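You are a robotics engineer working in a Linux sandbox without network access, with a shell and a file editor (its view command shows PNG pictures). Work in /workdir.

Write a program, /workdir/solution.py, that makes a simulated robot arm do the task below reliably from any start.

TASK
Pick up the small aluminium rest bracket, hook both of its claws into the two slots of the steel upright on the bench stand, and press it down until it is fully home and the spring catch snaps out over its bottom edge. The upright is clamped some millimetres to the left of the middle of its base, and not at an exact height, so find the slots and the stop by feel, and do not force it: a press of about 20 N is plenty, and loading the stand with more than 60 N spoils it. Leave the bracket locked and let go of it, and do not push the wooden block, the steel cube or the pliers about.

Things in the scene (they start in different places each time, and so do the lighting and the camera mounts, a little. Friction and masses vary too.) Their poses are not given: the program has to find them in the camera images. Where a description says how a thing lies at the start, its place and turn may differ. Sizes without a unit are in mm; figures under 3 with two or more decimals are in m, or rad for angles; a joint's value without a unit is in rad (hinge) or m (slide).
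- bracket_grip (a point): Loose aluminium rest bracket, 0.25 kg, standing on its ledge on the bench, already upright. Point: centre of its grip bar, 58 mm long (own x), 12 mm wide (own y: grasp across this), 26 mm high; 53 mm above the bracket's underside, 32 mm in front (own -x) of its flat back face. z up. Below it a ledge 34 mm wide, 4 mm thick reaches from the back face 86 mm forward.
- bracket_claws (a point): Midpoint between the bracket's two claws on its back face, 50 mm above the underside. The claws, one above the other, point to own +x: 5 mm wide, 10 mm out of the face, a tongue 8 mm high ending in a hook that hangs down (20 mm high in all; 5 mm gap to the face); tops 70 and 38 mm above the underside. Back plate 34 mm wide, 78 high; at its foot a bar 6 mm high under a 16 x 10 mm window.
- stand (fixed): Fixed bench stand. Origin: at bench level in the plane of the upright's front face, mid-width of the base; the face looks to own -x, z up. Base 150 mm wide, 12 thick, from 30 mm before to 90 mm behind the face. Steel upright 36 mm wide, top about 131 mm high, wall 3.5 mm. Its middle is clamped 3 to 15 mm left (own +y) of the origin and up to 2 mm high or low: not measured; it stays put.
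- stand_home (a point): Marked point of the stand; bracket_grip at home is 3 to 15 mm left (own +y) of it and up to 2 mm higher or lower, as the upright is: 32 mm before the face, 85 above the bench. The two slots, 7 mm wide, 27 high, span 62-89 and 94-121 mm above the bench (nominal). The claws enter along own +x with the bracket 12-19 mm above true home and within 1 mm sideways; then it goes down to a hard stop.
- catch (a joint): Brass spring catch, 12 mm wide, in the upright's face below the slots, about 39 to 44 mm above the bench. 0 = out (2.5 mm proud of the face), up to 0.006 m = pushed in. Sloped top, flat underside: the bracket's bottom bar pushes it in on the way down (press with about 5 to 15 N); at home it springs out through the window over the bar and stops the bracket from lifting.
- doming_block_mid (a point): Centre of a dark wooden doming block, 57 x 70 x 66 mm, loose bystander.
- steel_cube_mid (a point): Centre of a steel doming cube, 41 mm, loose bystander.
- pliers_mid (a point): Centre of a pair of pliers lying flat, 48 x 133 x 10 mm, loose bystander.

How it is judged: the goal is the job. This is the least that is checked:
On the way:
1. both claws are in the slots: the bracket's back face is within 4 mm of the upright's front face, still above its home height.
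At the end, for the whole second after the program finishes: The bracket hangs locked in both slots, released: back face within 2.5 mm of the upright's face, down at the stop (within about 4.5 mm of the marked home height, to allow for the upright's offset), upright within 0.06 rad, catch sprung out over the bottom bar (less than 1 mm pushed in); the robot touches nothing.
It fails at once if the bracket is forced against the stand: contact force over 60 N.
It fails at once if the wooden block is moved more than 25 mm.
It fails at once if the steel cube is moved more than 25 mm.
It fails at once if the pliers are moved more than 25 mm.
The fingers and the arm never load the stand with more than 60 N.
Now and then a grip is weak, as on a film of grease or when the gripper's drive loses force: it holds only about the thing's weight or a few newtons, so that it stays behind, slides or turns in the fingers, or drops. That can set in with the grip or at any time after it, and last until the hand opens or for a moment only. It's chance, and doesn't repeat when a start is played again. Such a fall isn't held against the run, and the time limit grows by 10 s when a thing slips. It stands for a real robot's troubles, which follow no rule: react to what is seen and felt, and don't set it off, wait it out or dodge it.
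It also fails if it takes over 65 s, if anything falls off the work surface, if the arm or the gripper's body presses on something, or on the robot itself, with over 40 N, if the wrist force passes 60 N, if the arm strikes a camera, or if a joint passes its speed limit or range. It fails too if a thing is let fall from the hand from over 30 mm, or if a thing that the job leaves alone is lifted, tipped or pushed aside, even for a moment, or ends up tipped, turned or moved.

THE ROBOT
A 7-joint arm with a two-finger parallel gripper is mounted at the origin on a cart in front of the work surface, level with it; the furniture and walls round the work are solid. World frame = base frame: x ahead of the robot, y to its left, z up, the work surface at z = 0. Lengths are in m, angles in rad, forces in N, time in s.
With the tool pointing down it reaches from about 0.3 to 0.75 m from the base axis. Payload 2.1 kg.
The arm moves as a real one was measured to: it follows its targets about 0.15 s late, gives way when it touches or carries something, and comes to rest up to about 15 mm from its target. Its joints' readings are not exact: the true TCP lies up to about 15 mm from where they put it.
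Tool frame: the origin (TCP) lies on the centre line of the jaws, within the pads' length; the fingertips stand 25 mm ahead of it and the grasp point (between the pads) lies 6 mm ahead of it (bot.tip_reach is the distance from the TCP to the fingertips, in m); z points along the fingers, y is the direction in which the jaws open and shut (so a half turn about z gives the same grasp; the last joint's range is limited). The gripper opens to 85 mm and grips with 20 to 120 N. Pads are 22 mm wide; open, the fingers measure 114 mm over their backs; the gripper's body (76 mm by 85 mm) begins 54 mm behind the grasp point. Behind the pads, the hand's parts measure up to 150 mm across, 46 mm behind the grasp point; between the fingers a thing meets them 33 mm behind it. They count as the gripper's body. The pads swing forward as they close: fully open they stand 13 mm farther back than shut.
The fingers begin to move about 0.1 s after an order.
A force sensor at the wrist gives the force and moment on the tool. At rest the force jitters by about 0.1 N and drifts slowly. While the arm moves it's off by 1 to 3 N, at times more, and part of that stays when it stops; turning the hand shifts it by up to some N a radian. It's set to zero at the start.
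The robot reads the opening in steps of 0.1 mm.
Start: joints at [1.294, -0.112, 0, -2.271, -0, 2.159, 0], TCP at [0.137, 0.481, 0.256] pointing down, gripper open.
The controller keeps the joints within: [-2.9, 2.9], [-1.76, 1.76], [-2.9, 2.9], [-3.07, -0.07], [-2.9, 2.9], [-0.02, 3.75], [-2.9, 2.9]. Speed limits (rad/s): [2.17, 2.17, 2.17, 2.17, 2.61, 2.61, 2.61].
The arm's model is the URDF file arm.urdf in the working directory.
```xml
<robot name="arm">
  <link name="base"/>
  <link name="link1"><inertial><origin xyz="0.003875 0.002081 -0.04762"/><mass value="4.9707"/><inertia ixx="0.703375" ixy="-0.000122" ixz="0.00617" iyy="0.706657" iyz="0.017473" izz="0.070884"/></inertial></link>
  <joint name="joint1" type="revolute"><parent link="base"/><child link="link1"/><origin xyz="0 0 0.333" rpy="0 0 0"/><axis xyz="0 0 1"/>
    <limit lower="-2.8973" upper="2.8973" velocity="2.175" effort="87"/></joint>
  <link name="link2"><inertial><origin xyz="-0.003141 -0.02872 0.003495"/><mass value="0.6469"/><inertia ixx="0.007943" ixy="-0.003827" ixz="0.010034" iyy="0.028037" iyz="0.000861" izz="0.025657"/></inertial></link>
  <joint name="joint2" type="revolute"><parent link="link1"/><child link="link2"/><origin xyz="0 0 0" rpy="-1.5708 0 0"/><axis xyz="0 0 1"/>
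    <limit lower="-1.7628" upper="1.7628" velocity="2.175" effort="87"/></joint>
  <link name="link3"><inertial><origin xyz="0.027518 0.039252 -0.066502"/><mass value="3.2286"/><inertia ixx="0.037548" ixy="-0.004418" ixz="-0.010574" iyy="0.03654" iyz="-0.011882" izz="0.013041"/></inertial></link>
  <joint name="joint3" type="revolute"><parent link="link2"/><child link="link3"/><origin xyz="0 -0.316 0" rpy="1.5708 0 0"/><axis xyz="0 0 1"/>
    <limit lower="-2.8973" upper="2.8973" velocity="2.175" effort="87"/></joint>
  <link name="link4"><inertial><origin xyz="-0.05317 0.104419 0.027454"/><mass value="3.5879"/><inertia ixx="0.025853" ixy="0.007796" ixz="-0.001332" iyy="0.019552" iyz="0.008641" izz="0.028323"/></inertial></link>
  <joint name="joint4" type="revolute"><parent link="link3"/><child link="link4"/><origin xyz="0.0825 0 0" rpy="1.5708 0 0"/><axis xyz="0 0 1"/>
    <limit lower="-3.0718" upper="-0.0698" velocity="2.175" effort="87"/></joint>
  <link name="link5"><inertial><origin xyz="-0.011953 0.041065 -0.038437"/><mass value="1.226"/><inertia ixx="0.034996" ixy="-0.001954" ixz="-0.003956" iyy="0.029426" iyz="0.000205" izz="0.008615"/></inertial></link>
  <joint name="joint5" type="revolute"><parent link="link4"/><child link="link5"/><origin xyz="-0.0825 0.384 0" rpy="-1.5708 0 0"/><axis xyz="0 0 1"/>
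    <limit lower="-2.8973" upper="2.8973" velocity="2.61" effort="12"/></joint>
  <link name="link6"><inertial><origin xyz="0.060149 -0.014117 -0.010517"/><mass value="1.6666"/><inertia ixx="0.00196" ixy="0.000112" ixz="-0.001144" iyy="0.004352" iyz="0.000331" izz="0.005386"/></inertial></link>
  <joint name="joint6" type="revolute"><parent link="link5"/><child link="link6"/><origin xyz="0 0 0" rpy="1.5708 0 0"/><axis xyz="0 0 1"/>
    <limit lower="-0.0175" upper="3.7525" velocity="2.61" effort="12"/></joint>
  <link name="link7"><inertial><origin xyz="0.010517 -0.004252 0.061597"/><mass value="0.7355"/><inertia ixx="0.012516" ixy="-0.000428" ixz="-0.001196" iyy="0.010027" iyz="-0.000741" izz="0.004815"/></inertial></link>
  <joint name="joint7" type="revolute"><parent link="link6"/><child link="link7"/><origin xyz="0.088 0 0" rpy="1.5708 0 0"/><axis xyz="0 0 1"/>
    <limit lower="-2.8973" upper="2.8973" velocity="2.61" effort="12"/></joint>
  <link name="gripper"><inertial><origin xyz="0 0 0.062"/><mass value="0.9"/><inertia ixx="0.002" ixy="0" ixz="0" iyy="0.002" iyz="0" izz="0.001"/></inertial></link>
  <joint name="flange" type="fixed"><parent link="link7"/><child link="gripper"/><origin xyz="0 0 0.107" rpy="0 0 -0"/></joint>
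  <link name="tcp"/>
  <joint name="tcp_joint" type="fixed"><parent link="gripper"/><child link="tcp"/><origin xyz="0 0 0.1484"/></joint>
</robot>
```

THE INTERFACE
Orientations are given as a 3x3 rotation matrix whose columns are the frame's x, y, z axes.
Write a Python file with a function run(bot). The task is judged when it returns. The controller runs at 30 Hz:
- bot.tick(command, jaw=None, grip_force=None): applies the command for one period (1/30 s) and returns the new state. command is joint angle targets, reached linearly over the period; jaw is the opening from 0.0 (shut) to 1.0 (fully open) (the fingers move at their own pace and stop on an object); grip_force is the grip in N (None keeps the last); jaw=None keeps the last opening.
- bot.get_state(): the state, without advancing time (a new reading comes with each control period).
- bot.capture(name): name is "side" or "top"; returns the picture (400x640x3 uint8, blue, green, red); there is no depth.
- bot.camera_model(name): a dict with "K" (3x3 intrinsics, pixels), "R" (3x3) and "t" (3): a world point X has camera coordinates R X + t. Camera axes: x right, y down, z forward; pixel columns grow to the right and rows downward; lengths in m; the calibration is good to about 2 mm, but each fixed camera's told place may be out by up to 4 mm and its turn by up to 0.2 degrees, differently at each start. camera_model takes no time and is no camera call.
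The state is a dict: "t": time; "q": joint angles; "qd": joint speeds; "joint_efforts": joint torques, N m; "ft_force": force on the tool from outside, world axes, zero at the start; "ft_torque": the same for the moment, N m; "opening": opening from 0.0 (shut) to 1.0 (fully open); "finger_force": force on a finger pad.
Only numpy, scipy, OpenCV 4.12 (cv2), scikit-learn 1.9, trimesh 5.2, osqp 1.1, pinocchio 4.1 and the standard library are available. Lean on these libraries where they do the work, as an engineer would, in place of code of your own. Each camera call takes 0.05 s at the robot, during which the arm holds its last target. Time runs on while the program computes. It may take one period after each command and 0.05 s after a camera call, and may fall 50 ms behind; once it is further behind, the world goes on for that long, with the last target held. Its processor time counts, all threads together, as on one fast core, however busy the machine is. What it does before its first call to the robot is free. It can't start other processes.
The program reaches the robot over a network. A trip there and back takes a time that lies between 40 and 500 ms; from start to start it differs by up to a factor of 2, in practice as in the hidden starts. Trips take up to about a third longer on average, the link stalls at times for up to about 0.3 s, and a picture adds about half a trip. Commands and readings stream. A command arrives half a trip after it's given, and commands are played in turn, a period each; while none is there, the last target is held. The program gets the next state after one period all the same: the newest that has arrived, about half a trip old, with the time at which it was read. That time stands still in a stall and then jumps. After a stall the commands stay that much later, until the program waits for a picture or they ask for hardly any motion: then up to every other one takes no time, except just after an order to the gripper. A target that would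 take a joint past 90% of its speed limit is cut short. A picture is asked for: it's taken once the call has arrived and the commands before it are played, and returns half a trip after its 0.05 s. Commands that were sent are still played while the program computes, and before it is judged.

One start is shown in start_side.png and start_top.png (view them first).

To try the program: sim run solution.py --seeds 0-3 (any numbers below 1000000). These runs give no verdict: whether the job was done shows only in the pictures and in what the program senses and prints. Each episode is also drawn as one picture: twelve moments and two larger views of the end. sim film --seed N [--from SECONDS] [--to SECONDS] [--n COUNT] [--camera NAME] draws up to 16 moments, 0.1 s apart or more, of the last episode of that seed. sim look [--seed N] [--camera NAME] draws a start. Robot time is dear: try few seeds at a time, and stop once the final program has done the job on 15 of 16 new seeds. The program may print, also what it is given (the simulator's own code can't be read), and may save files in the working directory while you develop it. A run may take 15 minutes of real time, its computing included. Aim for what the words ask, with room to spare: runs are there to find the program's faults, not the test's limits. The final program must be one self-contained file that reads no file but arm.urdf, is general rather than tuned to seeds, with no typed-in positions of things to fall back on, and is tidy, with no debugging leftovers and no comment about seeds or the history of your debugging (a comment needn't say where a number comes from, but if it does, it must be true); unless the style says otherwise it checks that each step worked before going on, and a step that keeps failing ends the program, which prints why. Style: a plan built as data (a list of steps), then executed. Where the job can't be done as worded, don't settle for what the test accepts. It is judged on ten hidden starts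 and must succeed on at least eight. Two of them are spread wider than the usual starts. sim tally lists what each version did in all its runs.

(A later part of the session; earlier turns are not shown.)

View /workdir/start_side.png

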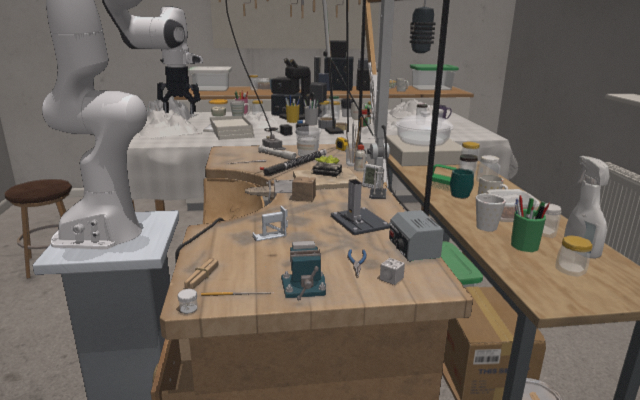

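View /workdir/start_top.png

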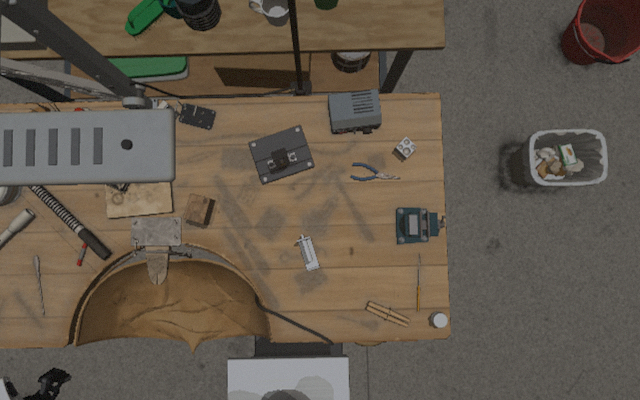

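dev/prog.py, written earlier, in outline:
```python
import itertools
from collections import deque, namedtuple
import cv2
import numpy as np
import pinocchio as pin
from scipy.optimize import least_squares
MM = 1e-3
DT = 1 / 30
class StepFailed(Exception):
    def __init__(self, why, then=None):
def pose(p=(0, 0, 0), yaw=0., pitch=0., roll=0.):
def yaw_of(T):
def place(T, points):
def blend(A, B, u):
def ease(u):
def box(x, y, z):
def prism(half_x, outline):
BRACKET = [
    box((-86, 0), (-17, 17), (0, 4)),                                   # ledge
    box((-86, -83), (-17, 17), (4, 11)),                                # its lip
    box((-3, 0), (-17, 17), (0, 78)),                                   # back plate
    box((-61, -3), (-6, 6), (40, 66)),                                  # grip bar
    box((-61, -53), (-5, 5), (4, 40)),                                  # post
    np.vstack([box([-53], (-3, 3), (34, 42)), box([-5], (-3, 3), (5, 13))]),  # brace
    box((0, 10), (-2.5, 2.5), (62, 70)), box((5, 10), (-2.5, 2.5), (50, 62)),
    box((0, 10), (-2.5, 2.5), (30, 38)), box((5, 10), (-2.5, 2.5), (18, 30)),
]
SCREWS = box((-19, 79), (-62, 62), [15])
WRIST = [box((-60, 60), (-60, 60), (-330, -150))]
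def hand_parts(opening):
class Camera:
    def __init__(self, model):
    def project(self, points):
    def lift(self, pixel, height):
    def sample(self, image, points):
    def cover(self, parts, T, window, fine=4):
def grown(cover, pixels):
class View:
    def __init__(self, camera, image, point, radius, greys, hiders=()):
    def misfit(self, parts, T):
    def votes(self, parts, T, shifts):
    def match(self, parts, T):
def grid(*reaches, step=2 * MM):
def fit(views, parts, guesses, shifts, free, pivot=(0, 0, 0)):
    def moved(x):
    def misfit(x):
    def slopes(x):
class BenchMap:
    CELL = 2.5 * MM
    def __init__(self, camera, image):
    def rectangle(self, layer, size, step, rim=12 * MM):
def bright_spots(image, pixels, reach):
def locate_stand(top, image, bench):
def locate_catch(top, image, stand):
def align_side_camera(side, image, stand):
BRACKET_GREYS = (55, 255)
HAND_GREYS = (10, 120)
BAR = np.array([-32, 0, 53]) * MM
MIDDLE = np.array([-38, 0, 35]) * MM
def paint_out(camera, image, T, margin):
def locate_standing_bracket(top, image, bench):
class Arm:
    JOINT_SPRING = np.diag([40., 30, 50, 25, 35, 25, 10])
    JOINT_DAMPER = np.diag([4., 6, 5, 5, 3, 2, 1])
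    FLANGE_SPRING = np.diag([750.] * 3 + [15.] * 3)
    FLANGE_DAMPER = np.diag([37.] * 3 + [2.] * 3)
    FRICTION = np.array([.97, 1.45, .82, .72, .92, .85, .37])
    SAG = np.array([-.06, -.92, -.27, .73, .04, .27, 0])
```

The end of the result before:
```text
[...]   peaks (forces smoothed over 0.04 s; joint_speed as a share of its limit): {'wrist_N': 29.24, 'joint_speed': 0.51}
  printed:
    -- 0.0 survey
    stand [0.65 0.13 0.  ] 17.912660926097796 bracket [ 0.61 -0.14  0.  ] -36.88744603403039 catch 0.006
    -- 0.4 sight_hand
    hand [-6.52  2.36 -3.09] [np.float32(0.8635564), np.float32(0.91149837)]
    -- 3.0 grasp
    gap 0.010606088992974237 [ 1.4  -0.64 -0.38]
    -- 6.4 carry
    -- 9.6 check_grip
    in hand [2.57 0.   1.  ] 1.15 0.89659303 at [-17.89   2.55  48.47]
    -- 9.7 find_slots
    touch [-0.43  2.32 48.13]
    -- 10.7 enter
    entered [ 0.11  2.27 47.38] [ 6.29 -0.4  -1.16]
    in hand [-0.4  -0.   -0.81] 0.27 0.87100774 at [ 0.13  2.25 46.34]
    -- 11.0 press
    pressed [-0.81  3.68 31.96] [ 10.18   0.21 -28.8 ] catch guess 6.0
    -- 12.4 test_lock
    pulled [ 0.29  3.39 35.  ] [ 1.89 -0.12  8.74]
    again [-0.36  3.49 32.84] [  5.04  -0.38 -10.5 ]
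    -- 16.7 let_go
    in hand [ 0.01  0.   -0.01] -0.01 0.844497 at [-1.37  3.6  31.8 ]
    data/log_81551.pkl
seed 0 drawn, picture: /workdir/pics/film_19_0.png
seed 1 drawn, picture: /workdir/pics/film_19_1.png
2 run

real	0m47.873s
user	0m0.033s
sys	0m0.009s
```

```bash
cd /workdir; cat > dev/show.py <<'E'
import sys;sys.path.insert(0,'dev')
from prog import *
import pickle
np.set_printoptions(precision=1,suppress=True,linewidth=220,floatmode='fixed')
class B:
    def get_state(s): return {'q':np.zeros(7)}
arm=Arm(B())
def show(f,tags,every):
    L=pickle.load(open(f'data/log_{f}.pkl','rb'))
    for i,k in enumerate(L['ticks']):
        if i%every==0 and any(k['tag'].startswith(t) for t in tags):
            arm.errors=k['err'];S=pin.SE3(k['stand']);H=pin.SE3(k['held'])
            T=S.inverse()*arm.fk(k['q'])*H;R=S.inverse()*arm.fk(k['ref'])*H
            print(k['tag'][:6],'%.2f'%k['t'],(T.act(CLAWS)-CLAWS)*1e3,'e',(T.act(CLAWS)-R.act(CLAWS))*1e3,'rpy',np.degrees(pin.log3(T.rotation)),'F',S.rotation.T@(k['zero']-k['ft_force']),'gap %.1f %.0f'%(k['opening']*85,k['finger_force']),'trim',k['trim'],'rub',k['rub'])
if __name__=='__main__': show(sys.argv[1],sys.argv[2].split(','),int(sys.argv[3]))
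E
python3 dev/show.py 13061 grasp,carry 6;python3 dev/show.py 13061 find 3 | head -60; python3 dev/show.py 81551 find,enter,press,test,let 3
```

View /workdir/pics/film_19_1.png

```text
grasp 2.98 [-140.3 -152.6  132.1] e [-0.2 -0.1 -0.5] rpy [  5.4 -30.9  19.1] F [-1.2  0.6 -0.6] gap 44.0 0 trim [-0.2 -0.2  0.2  0.1 -0.0  0.1 -0.0] rub [-1.0 -1.0  1.0  0.2 -0.6 -1.0  0.3]
grasp 3.18 [-140.0 -152.6  132.4] e [-0.7 -0.1  0.1] rpy [  5.4 -30.9  19.1] F [-0.8  0.8 -0.5] gap 44.0 0 trim [-0.2 -0.2  0.2  0.1 -0.0  0.1 -0.0] rub [-1.0  1.0  1.0  1.0 -0.7 -1.0 -1.0]
grasp 3.38 [-131.9 -153.8  130.0] e [-2.9  0.2  2.1] rpy [  4.7 -29.6  19.7] F [-0.0  0.9 -0.2] gap 44.0 0 trim [-0.2 -0.2  0.2  0.1 -0.0  0.1 -0.0] rub [-1.0  1.0  1.0  1.0 -0.7 -1.0 -1.0]
grasp 3.58 [-109.2 -158.2  120.3] e [-3.8  0.8  3.2] rpy [  3.0 -25.5  21.5] F [-0.5  0.6 -0.6] gap 44.0 0 trim [-0.2 -0.2  0.2  0.1 -0.0  0.1 -0.0] rub [-1.0  1.0  1.0  1.0 -0.6 -1.0 -1.0]
grasp 3.78 [ -78.1 -167.7  104.9] e [-3.3  1.6  3.2] rpy [  1.1 -19.2  24.3] F [-1.4  0.7 -1.6] gap 44.0 0 trim [-0.2 -0.2  0.2  0.1 -0.0  0.1 -0.0] rub [-1.0  1.0  1.0  1.0 -0.5 -1.0 -1.0]
grasp 3.98 [ -49.0 -182.4   88.3] e [-1.8  1.9  2.4] rpy [ -0.1 -11.9  27.3] F [-0.6  0.5 -1.1] gap 44.0 0 trim [-0.2 -0.2  0.2  0.1 -0.0  0.1 -0.0] rub [-1.0  1.0  1.0  1.0 -0.4 -1.0 -1.0]
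grasp 4.18 [ -29.2 -198.2   75.0] e [-0.3  1.3  1.3] rpy [-0.4 -5.6 29.9] F [-2.6  1.7 -0.2] gap 44.0 0 trim [-0.2 -0.2  0.2  0.1 -0.0  0.0 -0.0] rub [-1.0  1.0  1.0  1.0 -0.3 -1.0 -1.0]
grasp 4.38 [ -19.3 -209.0   67.6] e [0.8 0.5 0.7] rpy [-0.2 -1.7 31.5] F [-0.6  0.4  0.2] gap 44.0 0 trim [-0.2 -0.2  0.1  0.1 -0.0  0.0 -0.0] rub [-1.0  1.0  1.0  1.0 -0.2 -1.0 -1.0]
grasp 4.58 [ -16.6 -212.4   65.7] e [1.2 0.2 0.6] rpy [-0.1 -0.5 32.0] F [-1.5  0.5  0.1] gap 44.0 0 trim [-0.2 -0.1  0.1  0.1 -0.0 -0.1 -0.0] rub [-1.0  1.0  1.0  1.0  0.1 -1.0 -1.0]
grasp 4.78 [ -16.8 -212.3   65.3] e [1.0 0.4 1.2] rpy [-0.1 -0.4 32.0] F [-1.0  0.5 -0.3] gap 44.0 0 trim [-0.3 -0.0  0.1  0.1 -0.0 -0.2 -0.0] rub [-1.0  1.0  1.0  0.7  0.4  1.0 -1.0]
grasp 4.98 [ -17.9 -212.9   57.3] e [-0.1 -0.2  2.4] rpy [-0.0 -0.0 32.0] F [-1.8  0.3 -1.1] gap 44.0 0 trim [-0.3  0.1  0.1  0.1 -0.0 -0.2 -0.0] rub [-1.0  1.0  1.0 -1.0  0.6  1.0 -1.0]
grasp 5.18 [ -18.3 -213.0   37.7] e [-0.6 -0.3  1.6] rpy [-0.0  0.1 32.0] F [-1.4  1.8  0.3] gap 44.0 0 trim [-0.3  0.1  0.1  0.0 -0.0 -0.2 -0.0] rub [-1.0  1.0  1.0 -1.0  0.8  1.0 -1.0]
grasp 5.38 [ -18.0 -212.9   16.4] e [-0.3 -0.2  0.8] rpy [-0.0  0.0 32.0] F [-0.9  0.2  0.3] gap 44.0 0 trim [-0.3  0.2  0.1  0.0 -0.0 -0.2 -0.0] rub [-1.0  1.0  1.0 -0.6  1.0  1.0 -1.0]
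grasp 5.58 [ -17.9 -212.9    2.9] e [-0.1 -0.2  0.2] rpy [-0.0 -0.0 32.0] F [-0.9  0.5  0.0] gap 44.0 0 trim [-0.3  0.2  0.2  0.0 -0.0 -0.2 -0.1] rub [-1.0  1.0  1.0  1.0  1.0  1.0 -1.0]
grasp 5.78 [ -17.7 -212.8    0.3] e [ 0.0 -0.1  0.3] rpy [-0.0 -0.0 32.0] F [-1.3  0.6 -0.2] gap 44.0 0 trim [-0.3  0.2  0.2  0.0 -0.0 -0.2 -0.1] rub [-1.0  1.0  1.0  1.0  1.0 -0.8 -1.0]
grasp 5.98 [ -17.6 -212.6    0.4] e [0.1 0.0 0.4] rpy [-0.0 -0.1 32.1] F [-1.1  0.4 -0.1] gap 44.0 0 trim [-0.3  0.3  0.2  0.0 -0.0 -0.2 -0.1] rub [-1.0  1.0  1.0  1.0  1.0 -1.0 -1.0]
grasp 6.18 [ -17.5 -212.7    0.4] e [ 0.2 -0.0  0.4] rpy [-0.0 -0.1 32.1] F [-1.3  1.1 -0.6] gap 17.1 0 trim [-0.3  0.3  0.2 -0.0 -0.0 -0.2 -0.1] rub [-1.0  1.0  1.0  1.0  1.0 -1.0 -1.0]
carry 6.38 [ -16.7 -212.7    0.9] e [ 1.0 -0.0  0.9] rpy [-0.0 -0.1 32.1] F [-1.0  0.7 -1.1] gap 10.5 99 trim [-0.2  0.5  0.2 -0.1 -0.0 -0.3 -0.1] rub [ 0.5  1.0  0.5 -1.0  0.8 -1.0 -0.7]
carry 6.58 [ -16.7 -212.7    1.1] e [ 1.1 -0.0 -0.0] rpy [-0.0 -0.2 32.1] F [-1.1  0.5  2.8] gap 10.5 99 trim [-0.2  0.6  0.2 -0.2 -0.0 -0.3 -0.1] rub [ 1.0 -1.0 -0.3 -1.0  0.6 -1.0 -0.2]
carry 6.78 [ -16.4 -212.6    5.9] e [ 1.3  0.0 -4.1] rpy [-0.0 -0.2 32.1] F [-1.0  0.7  3.5] gap 10.5 99 trim [-0.2  0.4  0.2 -0.2 -0.0 -0.3 -0.1] rub [ 1.0 -1.0 -0.8 -1.0  0.3 -1.0  0.1]
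carry 6.98 [ -16.4 -212.6   16.8] e [ 1.3  0.0 -2.0] rpy [-0.0 -0.2 32.1] F [-1.2  0.3  2.1] gap 10.5 99 trim [-0.2  0.0  0.2  0.0 -0.0 -0.3 -0.1] rub [ 1.0 -1.0 -1.0 -1.0 -0.1 -1.0  0.6]
carry 7.18 [ -16.9 -212.7   19.3] e [ 0.8 -0.1 -0.7] rpy [ 0.0 -0.1 32.1] F [-0.8  0.4  2.6] gap 10.5 99 trim [-0.1 -0.1  0.3  0.0 -0.0 -0.4 -0.1] rub [ 1.0 -1.0 -1.0 -1.0 -0.5 -1.0  1.0]
carry 7.38 [ -17.4 -210.8   19.2] e [ 0.4 -1.0 -0.8] rpy [ 0.0 -0.1 32.0] F [-1.2  0.9  2.6] gap 10.5 99 trim [-0.1 -0.2  0.3  0.0 -0.0 -0.4 -0.1] rub [ 1.0  0.1 -1.0  1.0 -0.7 -1.0  1.0]
carry 7.58 [ -18.7 -200.9   19.4] e [ 0.6 -1.6 -0.6] rpy [ 0.0 -0.1 30.7] F [-2.0  0.9  3.3] gap 10.5 99 trim [-0.1 -0.2  0.3  0.0 -0.0 -0.4 -0.1] rub [ 1.0 -1.0 -1.0 -1.0 -0.7  1.0  1.0]
carry 7.78 [ -28.7 -181.5   18.7] e [ 2.4 -2.0 -1.3] rpy [ 0.0  0.3 27.9] F [-2.2  0.3  3.0] gap 10.5 99 trim [-0.1 -0.2  0.3  0.0 -0.0 -0.4 -0.1] rub [ 1.0 -1.0 -1.0 -1.0 -0.8  1.0  1.0]
carry 7.98 [ -49.2 -153.3   18.9] e [-0.2 -2.2 -1.2] rpy [-0.0  0.3 23.9] F [1.4 1.9 3.0] gap 10.5 99 trim [-0.1 -0.2  0.3  0.0 -0.0 -0.4 -0.1] rub [ 1.0 -0.2 -1.0  1.0 -0.8 -1.0  1.0]
carry 8.18 [ -49.6 -119.4   31.4] e [ 0.5 -2.4 -3.0] rpy [ 0.0 -0.1 18.9] F [-0.8  0.1  3.1] gap 10.5 99 trim [-0.1 -0.2  0.3  0.0 -0.0 -0.4 -0.1] rub [ 1.0  1.0 -1.0  1.0 -0.9 -1.0  1.0]
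carry 8.38 [-50.1 -84.0  45.7] e [-0.0 -2.8  2.2] rpy [ 0.1 -0.1 13.7] F [-1.1  1.7  0.9] gap 10.5 99 trim [-0.1 -0.2  0.3  0.0 -0.0 -0.4 -0.1] rub [ 1.0  1.0 -1.0  1.0 -0.8 -1.0  1.0]
carry 8.58 [-51.3 -50.6  44.2] e [-1.4 -2.8  0.6] rpy [ 0.1 -0.1  8.7] F [-1.2  0.6  3.9] gap 10.5 99 trim [-0.0 -0.2  0.3  0.0 -0.0 -0.4 -0.1] rub [ 1.0  1.0 -1.0  1.0 -0.8 -1.0  1.0]
carry 8.78 [-32.9 -23.1  49.3] e [-4.3 -2.4  1.8] rpy [ 0.1 -0.2  4.6] F [-3.8 -0.3  2.0] gap 10.5 99 trim [-0.0 -0.2  0.3  0.1 -0.0 -0.4 -0.1] rub [ 1.0  1.0 -1.0  1.0 -0.7 -1.0  1.0]
carry 8.98 [-19.0  -4.5  48.0] e [ 0.9 -2.1  0.5] rpy [ 0.1 -0.1  1.8] F [-1.9  1.2  2.1] gap 10.5 99 trim [ 0.0 -0.2  0.4  0.1 -0.0 -0.4 -0.1] rub [ 1.0  1.0 -1.0  1.0 -0.7 -1.0  1.0]
carry 9.18 [-21.2   6.2  47.4] e [-1.3 -0.3 -0.1] rpy [0.0 0.0 0.4] F [-1.4  0.8  2.7] gap 10.5 99 trim [ 0.1 -0.2  0.4  0.1 -0.0 -0.4 -0.0] rub [ 1.0  1.0 -1.0  1.0 -0.9 -1.0  1.0]
carry 9.38 [-21.0   7.8  48.4] e [-1.0 -0.7  0.9] rpy [0.0 0.0 0.1] F [-1.5  1.1  2.6] gap 10.5 99 trim [ 0.0 -0.1  0.4  0.2 -0.0 -0.4 -0.0] rub [ 1.0  1.0 -1.0  1.0 -1.0 -1.0  1.0]
find_s 9.82 [-23.3   8.0  47.6] e [-0.7 -0.5  0.3] rpy [0.0 0.0 0.1] F [-1.5  1.2  2.8] gap 10.5 99 trim [ 0.1  0.0  0.4  0.3 -0.0 -0.4 -0.0] rub [ 1.0  1.0 -1.0  1.0 -1.0 -1.0  1.0]
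find_s 9.93 [-23.2   8.0  47.6] e [-0.6 -0.5  0.3] rpy [0.0 0.0 0.1] F [-1.4  1.2  2.8] gap 10.5 99 trim [ 0.1  0.1  0.4  0.3 -0.0 -0.4 -0.0] rub [ 1.0  1.0 -1.0  1.0 -1.0 -1.0  1.0]
find_s 10.03 [-23.1   8.1  47.6] e [-0.5 -0.4  0.3] rpy [0.0 0.0 0.1] F [ 0.1 -0.1  0.2] gap 10.5 99 trim [ 0.1  0.1  0.4  0.3 -0.0 -0.4  0.0] rub [ 1.0  1.0 -1.0  1.0 -1.0 -1.0  1.0]
find_s 10.12 [-21.1   7.8  48.6] e [ 2.1 -0.7  1.1] rpy [-0.0 -0.2  0.1] F [ 0.2 -0.7  0.6] gap 10.5 99 trim [ 0.1  0.1  0.4  0.3 -0.0 -0.4  0.0] rub [ 0.8  1.0 -0.9  1.0 -0.4 -1.0  1.0]
find_s 10.22 [-17.3   7.1  50.5] e [ 5.0 -1.4  3.0] rpy [-0.1 -0.6  0.0] F [ 0.7 -0.2 -0.3] gap 10.5 99 trim [ 0.1  0.2  0.5  0.3  0.0 -0.4  0.0] rub [-1.0  1.0  1.0  1.0  1.0 -1.0 -1.0]
find_s 10.32 [-14.6   7.3  51.3] e [ 3.8 -1.2  3.8] rpy [ 0.0 -0.8 -0.1] F [ 0.0 -0.1 -0.1] gap 10.5 99 trim [ 0.1  0.5  0.5  0.2  0.1 -0.5  0.0] rub [-1.0  1.0  1.0  1.0  1.0 -1.0 -1.0]
find_s 10.43 [-10.9   7.5  51.2] e [ 4.6 -1.0  3.7] rpy [ 0.1 -0.9 -0.2] F [ 0.0 -0.4 -0.3] gap 10.5 99 trim [ 0.1  0.9  0.6  0.2  0.1 -0.6 -0.0] rub [-1.0  1.0  1.0  1.0  1.0 -1.0 -1.0]
find_s 10.53 [-8.3  7.3 50.0] e [ 3.9 -1.2  2.5] rpy [ 0.1 -0.9 -0.2] F [ 2.8  0.4 -0.5] gap 11.5 31 trim [ 0.0  1.2  0.6  0.2  0.1 -0.7 -0.0] rub [-1.0  1.0  1.0  1.0  1.0 -1.0 -1.0]
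find_s 10.62 [-6.4  7.6 48.7] e [ 2.0 -0.9  1.2] rpy [ 0.1 -0.7 -0.2] F [ 5.1  0.3 -0.7] gap 10.0 102 trim [ 0.0  1.4  0.6  0.3  0.2 -0.8 -0.1] rub [-1.0  1.0  1.0  1.0  1.0 -1.0 -1.0]
find_s 10.72 [-6.2  7.9 47.7] e [ 0.1 -0.8  0.2] rpy [-0.1 -0.3 -0.1] F [ 7.7  0.8 -1.6] gap 10.0 103 trim [ 0.0  1.4  0.7  0.3  0.2 -0.8 -0.1] rub [-0.7  1.0  1.0  1.0  1.0 -1.0 -1.0]
find_s 10.82 [-6.1  8.3 47.2] e [ 0.1 -1.1 -0.3] rpy [-0.2  0.1 -0.1] F [ 8.2  1.0 -1.1] gap 10.0 103 trim [ 0.1  1.4  0.8  0.4  0.2 -0.8 -0.1] rub [ 1.0  1.0  1.0  1.0  1.0 -1.0 -1.0]
find_s 10.93 [-6.1  9.0 46.9] e [ 0.0 -1.2 -0.6] rpy [-0.3  0.3 -0.1] F [ 8.1  1.2 -1.2] gap 10.0 103 trim [ 0.2  1.4  0.8  0.4  0.2 -0.8 -0.1] rub [ 1.0  1.0  0.3  1.0  1.0  1.0 -1.0]
find_s 11.03 [-6.1  9.5 46.5] e [ 0.0 -1.3 -1.0] rpy [-0.3  0.4 -0.1] F [ 8.7  1.2 -1.5] gap 10.0 103 trim [ 0.4  1.3  0.8  0.4  0.3 -0.7 -0.1] rub [ 1.0  0.5 -1.0 -0.2  1.0  1.0 -1.0]
find_s 11.12 [-6.2 10.0 46.2] e [-0.2 -1.6 -1.3] rpy [-0.3  0.4 -0.1] F [ 7.5  1.4 -0.5] gap 10.0 103 trim [ 0.5  1.2  0.8  0.5  0.3 -0.7 -0.1] rub [ 1.0 -0.8 -1.0 -1.0  1.0  1.0 -0.4]
find_s 11.22 [-6.3 10.3 46.3] e [-0.2 -2.0 -1.2] rpy [-0.3  0.4 -0.1] F [6.0 0.8 0.2] gap 10.0 103 trim [ 0.7  1.1  0.8  0.5  0.3 -0.6 -0.1] rub [ 1.0 -1.0 -1.0 -0.4  1.0  1.0  1.0]
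find_s 11.32 [-6.4 10.7 46.3] e [-0.1 -2.3 -1.2] rpy [-0.3  0.4 -0.0] F [6.0 1.7 0.4] gap 10.0 102 trim [ 0.9  1.0  0.8  0.6  0.3 -0.5 -0.1] rub [ 1.0  0.2 -1.0  1.0  1.0  1.0  1.0]
find_s 11.43 [-6.3 10.7 46.4] e [ 0.1 -2.9 -1.1] rpy [-0.3  0.3 -0.0] F [6.1 2.3 1.4] gap 10.0 102 trim [ 1.0  0.9  0.8  0.6  0.3 -0.5 -0.1] rub [ 1.0  1.0 -1.0  1.0  1.0  1.0  1.0]
find_s 11.53 [-6.1 11.0 46.3] e [ 0.2 -3.3 -1.2] rpy [-0.4  0.3 -0.0] F [ 8.6  3.9 -1.3] gap 10.0 103 trim [ 1.0  0.8  0.8  0.7  0.4 -0.4 -0.1] rub [1.0 1.0 0.2 1.0 1.0 1.0 1.0]
find_s 11.62 [-6.2 11.1 46.3] e [ 0.0 -3.9 -1.2] rpy [-0.4  0.3 -0.1] F [ 8.2  4.6 -1.1] gap 10.0 103 trim [ 1.0  0.7  0.8  0.7  0.4 -0.4 -0.1] rub [1.0 1.0 1.0 1.0 1.0 1.0 1.0]
find_s 11.72 [-6.2 11.2 46.3] e [-0.0 -4.6 -1.2] rpy [-0.4  0.3 -0.2] F [ 8.2  4.8 -1.1] gap 10.0 103 trim [ 1.0  0.6  0.8  0.7  0.4 -0.3 -0.1] rub [1.0 1.0 1.0 1.0 1.0 1.0 1.0]
find_s 11.82 [-6.2 11.3 46.3] e [-0.1 -5.2 -1.2] rpy [-0.4  0.3 -0.2] F [ 7.9  5.1 -0.9] gap 10.0 103 trim [ 1.0  0.5  0.8  0.7  0.4 -0.2 -0.1] rub [1.0 1.0 1.0 1.0 1.0 1.0 1.0]
find_s 11.93 [-6.2 11.4 46.3] e [-0.0 -5.8 -1.2] rpy [-0.4  0.3 -0.3] F [ 7.5  5.7 -0.8] gap 10.0 103 trim [ 1.0  0.4  0.8  0.7  0.5 -0.2 -0.1] rub [1.0 1.0 1.0 1.0 1.0 1.0 1.0]
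find_s 12.03 [-6.3 11.5 46.3] e [-0.0 -6.4 -1.2] rpy [-0.4  0.3 -0.3] F [ 7.3  6.1 -0.7] gap 10.0 103 trim [ 1.0  0.3  0.8  0.7  0.5 -0.1 -0.1] rub [1.0 1.0 1.0 1.0 1.0 1.0 1.0]
find_s 12.12 [-6.3 11.6 46.3] e [-0.0 -6.9 -1.2] rpy [-0.4  0.3 -0.4] F [ 6.9  6.4 -0.5] gap 10.0 103 trim [ 1.0  0.2  0.8  0.7  0.5 -0.0 -0.1] rub [1.0 1.0 1.0 1.0 1.0 1.0 1.0]
find_s 12.22 [-6.4 12.4 46.4] e [-0.2 -6.8 -1.1] rpy [-0.3  0.3 -0.4] F [6.3 2.3 0.1] gap 10.0 102 trim [ 1.0  0.1  0.8  0.7  0.5  0.0 -0.1] rub [1.0 1.0 1.0 1.0 1.0 0.9 1.0]
find_s 12.32 [-6.6 18.4 47.3] e [-0.3 -1.6 -0.2] rpy [ 0.0  0.1 -0.2] F [5.6 0.1 0.1] gap 10.0 102 trim [ 1.0  0.1  0.8  0.7  0.5  0.1 -0.2] rub [ 1.0  1.0  1.0  1.0 -0.1 -1.0  1.0]
find_s 12.43 [-6.5 22.4 48.0] e [0.1 1.8 0.5] rpy [ 0.2 -0.0  0.1] F [ 6.1 -0.0  0.0] gap 10.0 103 trim [ 1.0  0.1  0.8  0.7  0.5  0.1 -0.2] rub [ 1.0  1.0  1.0  1.0 -1.0 -1.0  1.0]
find_s 12.53 [-6.4 23.3 47.9] e [0.1 2.0 0.4] rpy [ 0.2 -0.1  0.1] F [ 6.5  0.5 -0.7] gap 10.0 103 trim [ 0.9  0.1  0.8  0.7  0.5  0.1 -0.1] rub [-1.0  0.7  1.0  1.0 -1.0 -1.0  1.0]
find_s 12.62 [-6.4 23.3 47.9] e [ 0.1  1.8 -0.0] rpy [ 0.2 -0.1  0.1] F [ 7.1  0.8 -0.4] gap 10.0 103 trim [ 0.8  0.1  0.7  0.7  0.5  0.0 -0.1] rub [-1.0 -1.0  1.0  1.0 -1.0 -1.0  1.0]
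find_s 12.72 [-6.4 23.3 47.9] e [ 0.0  1.8 -0.7] rpy [ 0.2 -0.1  0.1] F [ 7.1  0.6 -0.4] gap 10.0 103 trim [ 0.7 -0.0  0.6  0.7  0.5  0.0 -0.1] rub [-1.0 -1.0  1.0  1.0 -1.0 -1.0  1.0]
find_s 12.82 [-6.4 23.3 48.0] e [ 0.0  1.8 -1.4] rpy [ 0.2 -0.1  0.1] F [6.7 0.4 0.5] gap 10.0 103 trim [ 0.6 -0.2  0.5  0.7  0.4  0.0 -0.1] rub [-1.0 -1.0  1.0  1.0 -1.0 -1.0  1.0]
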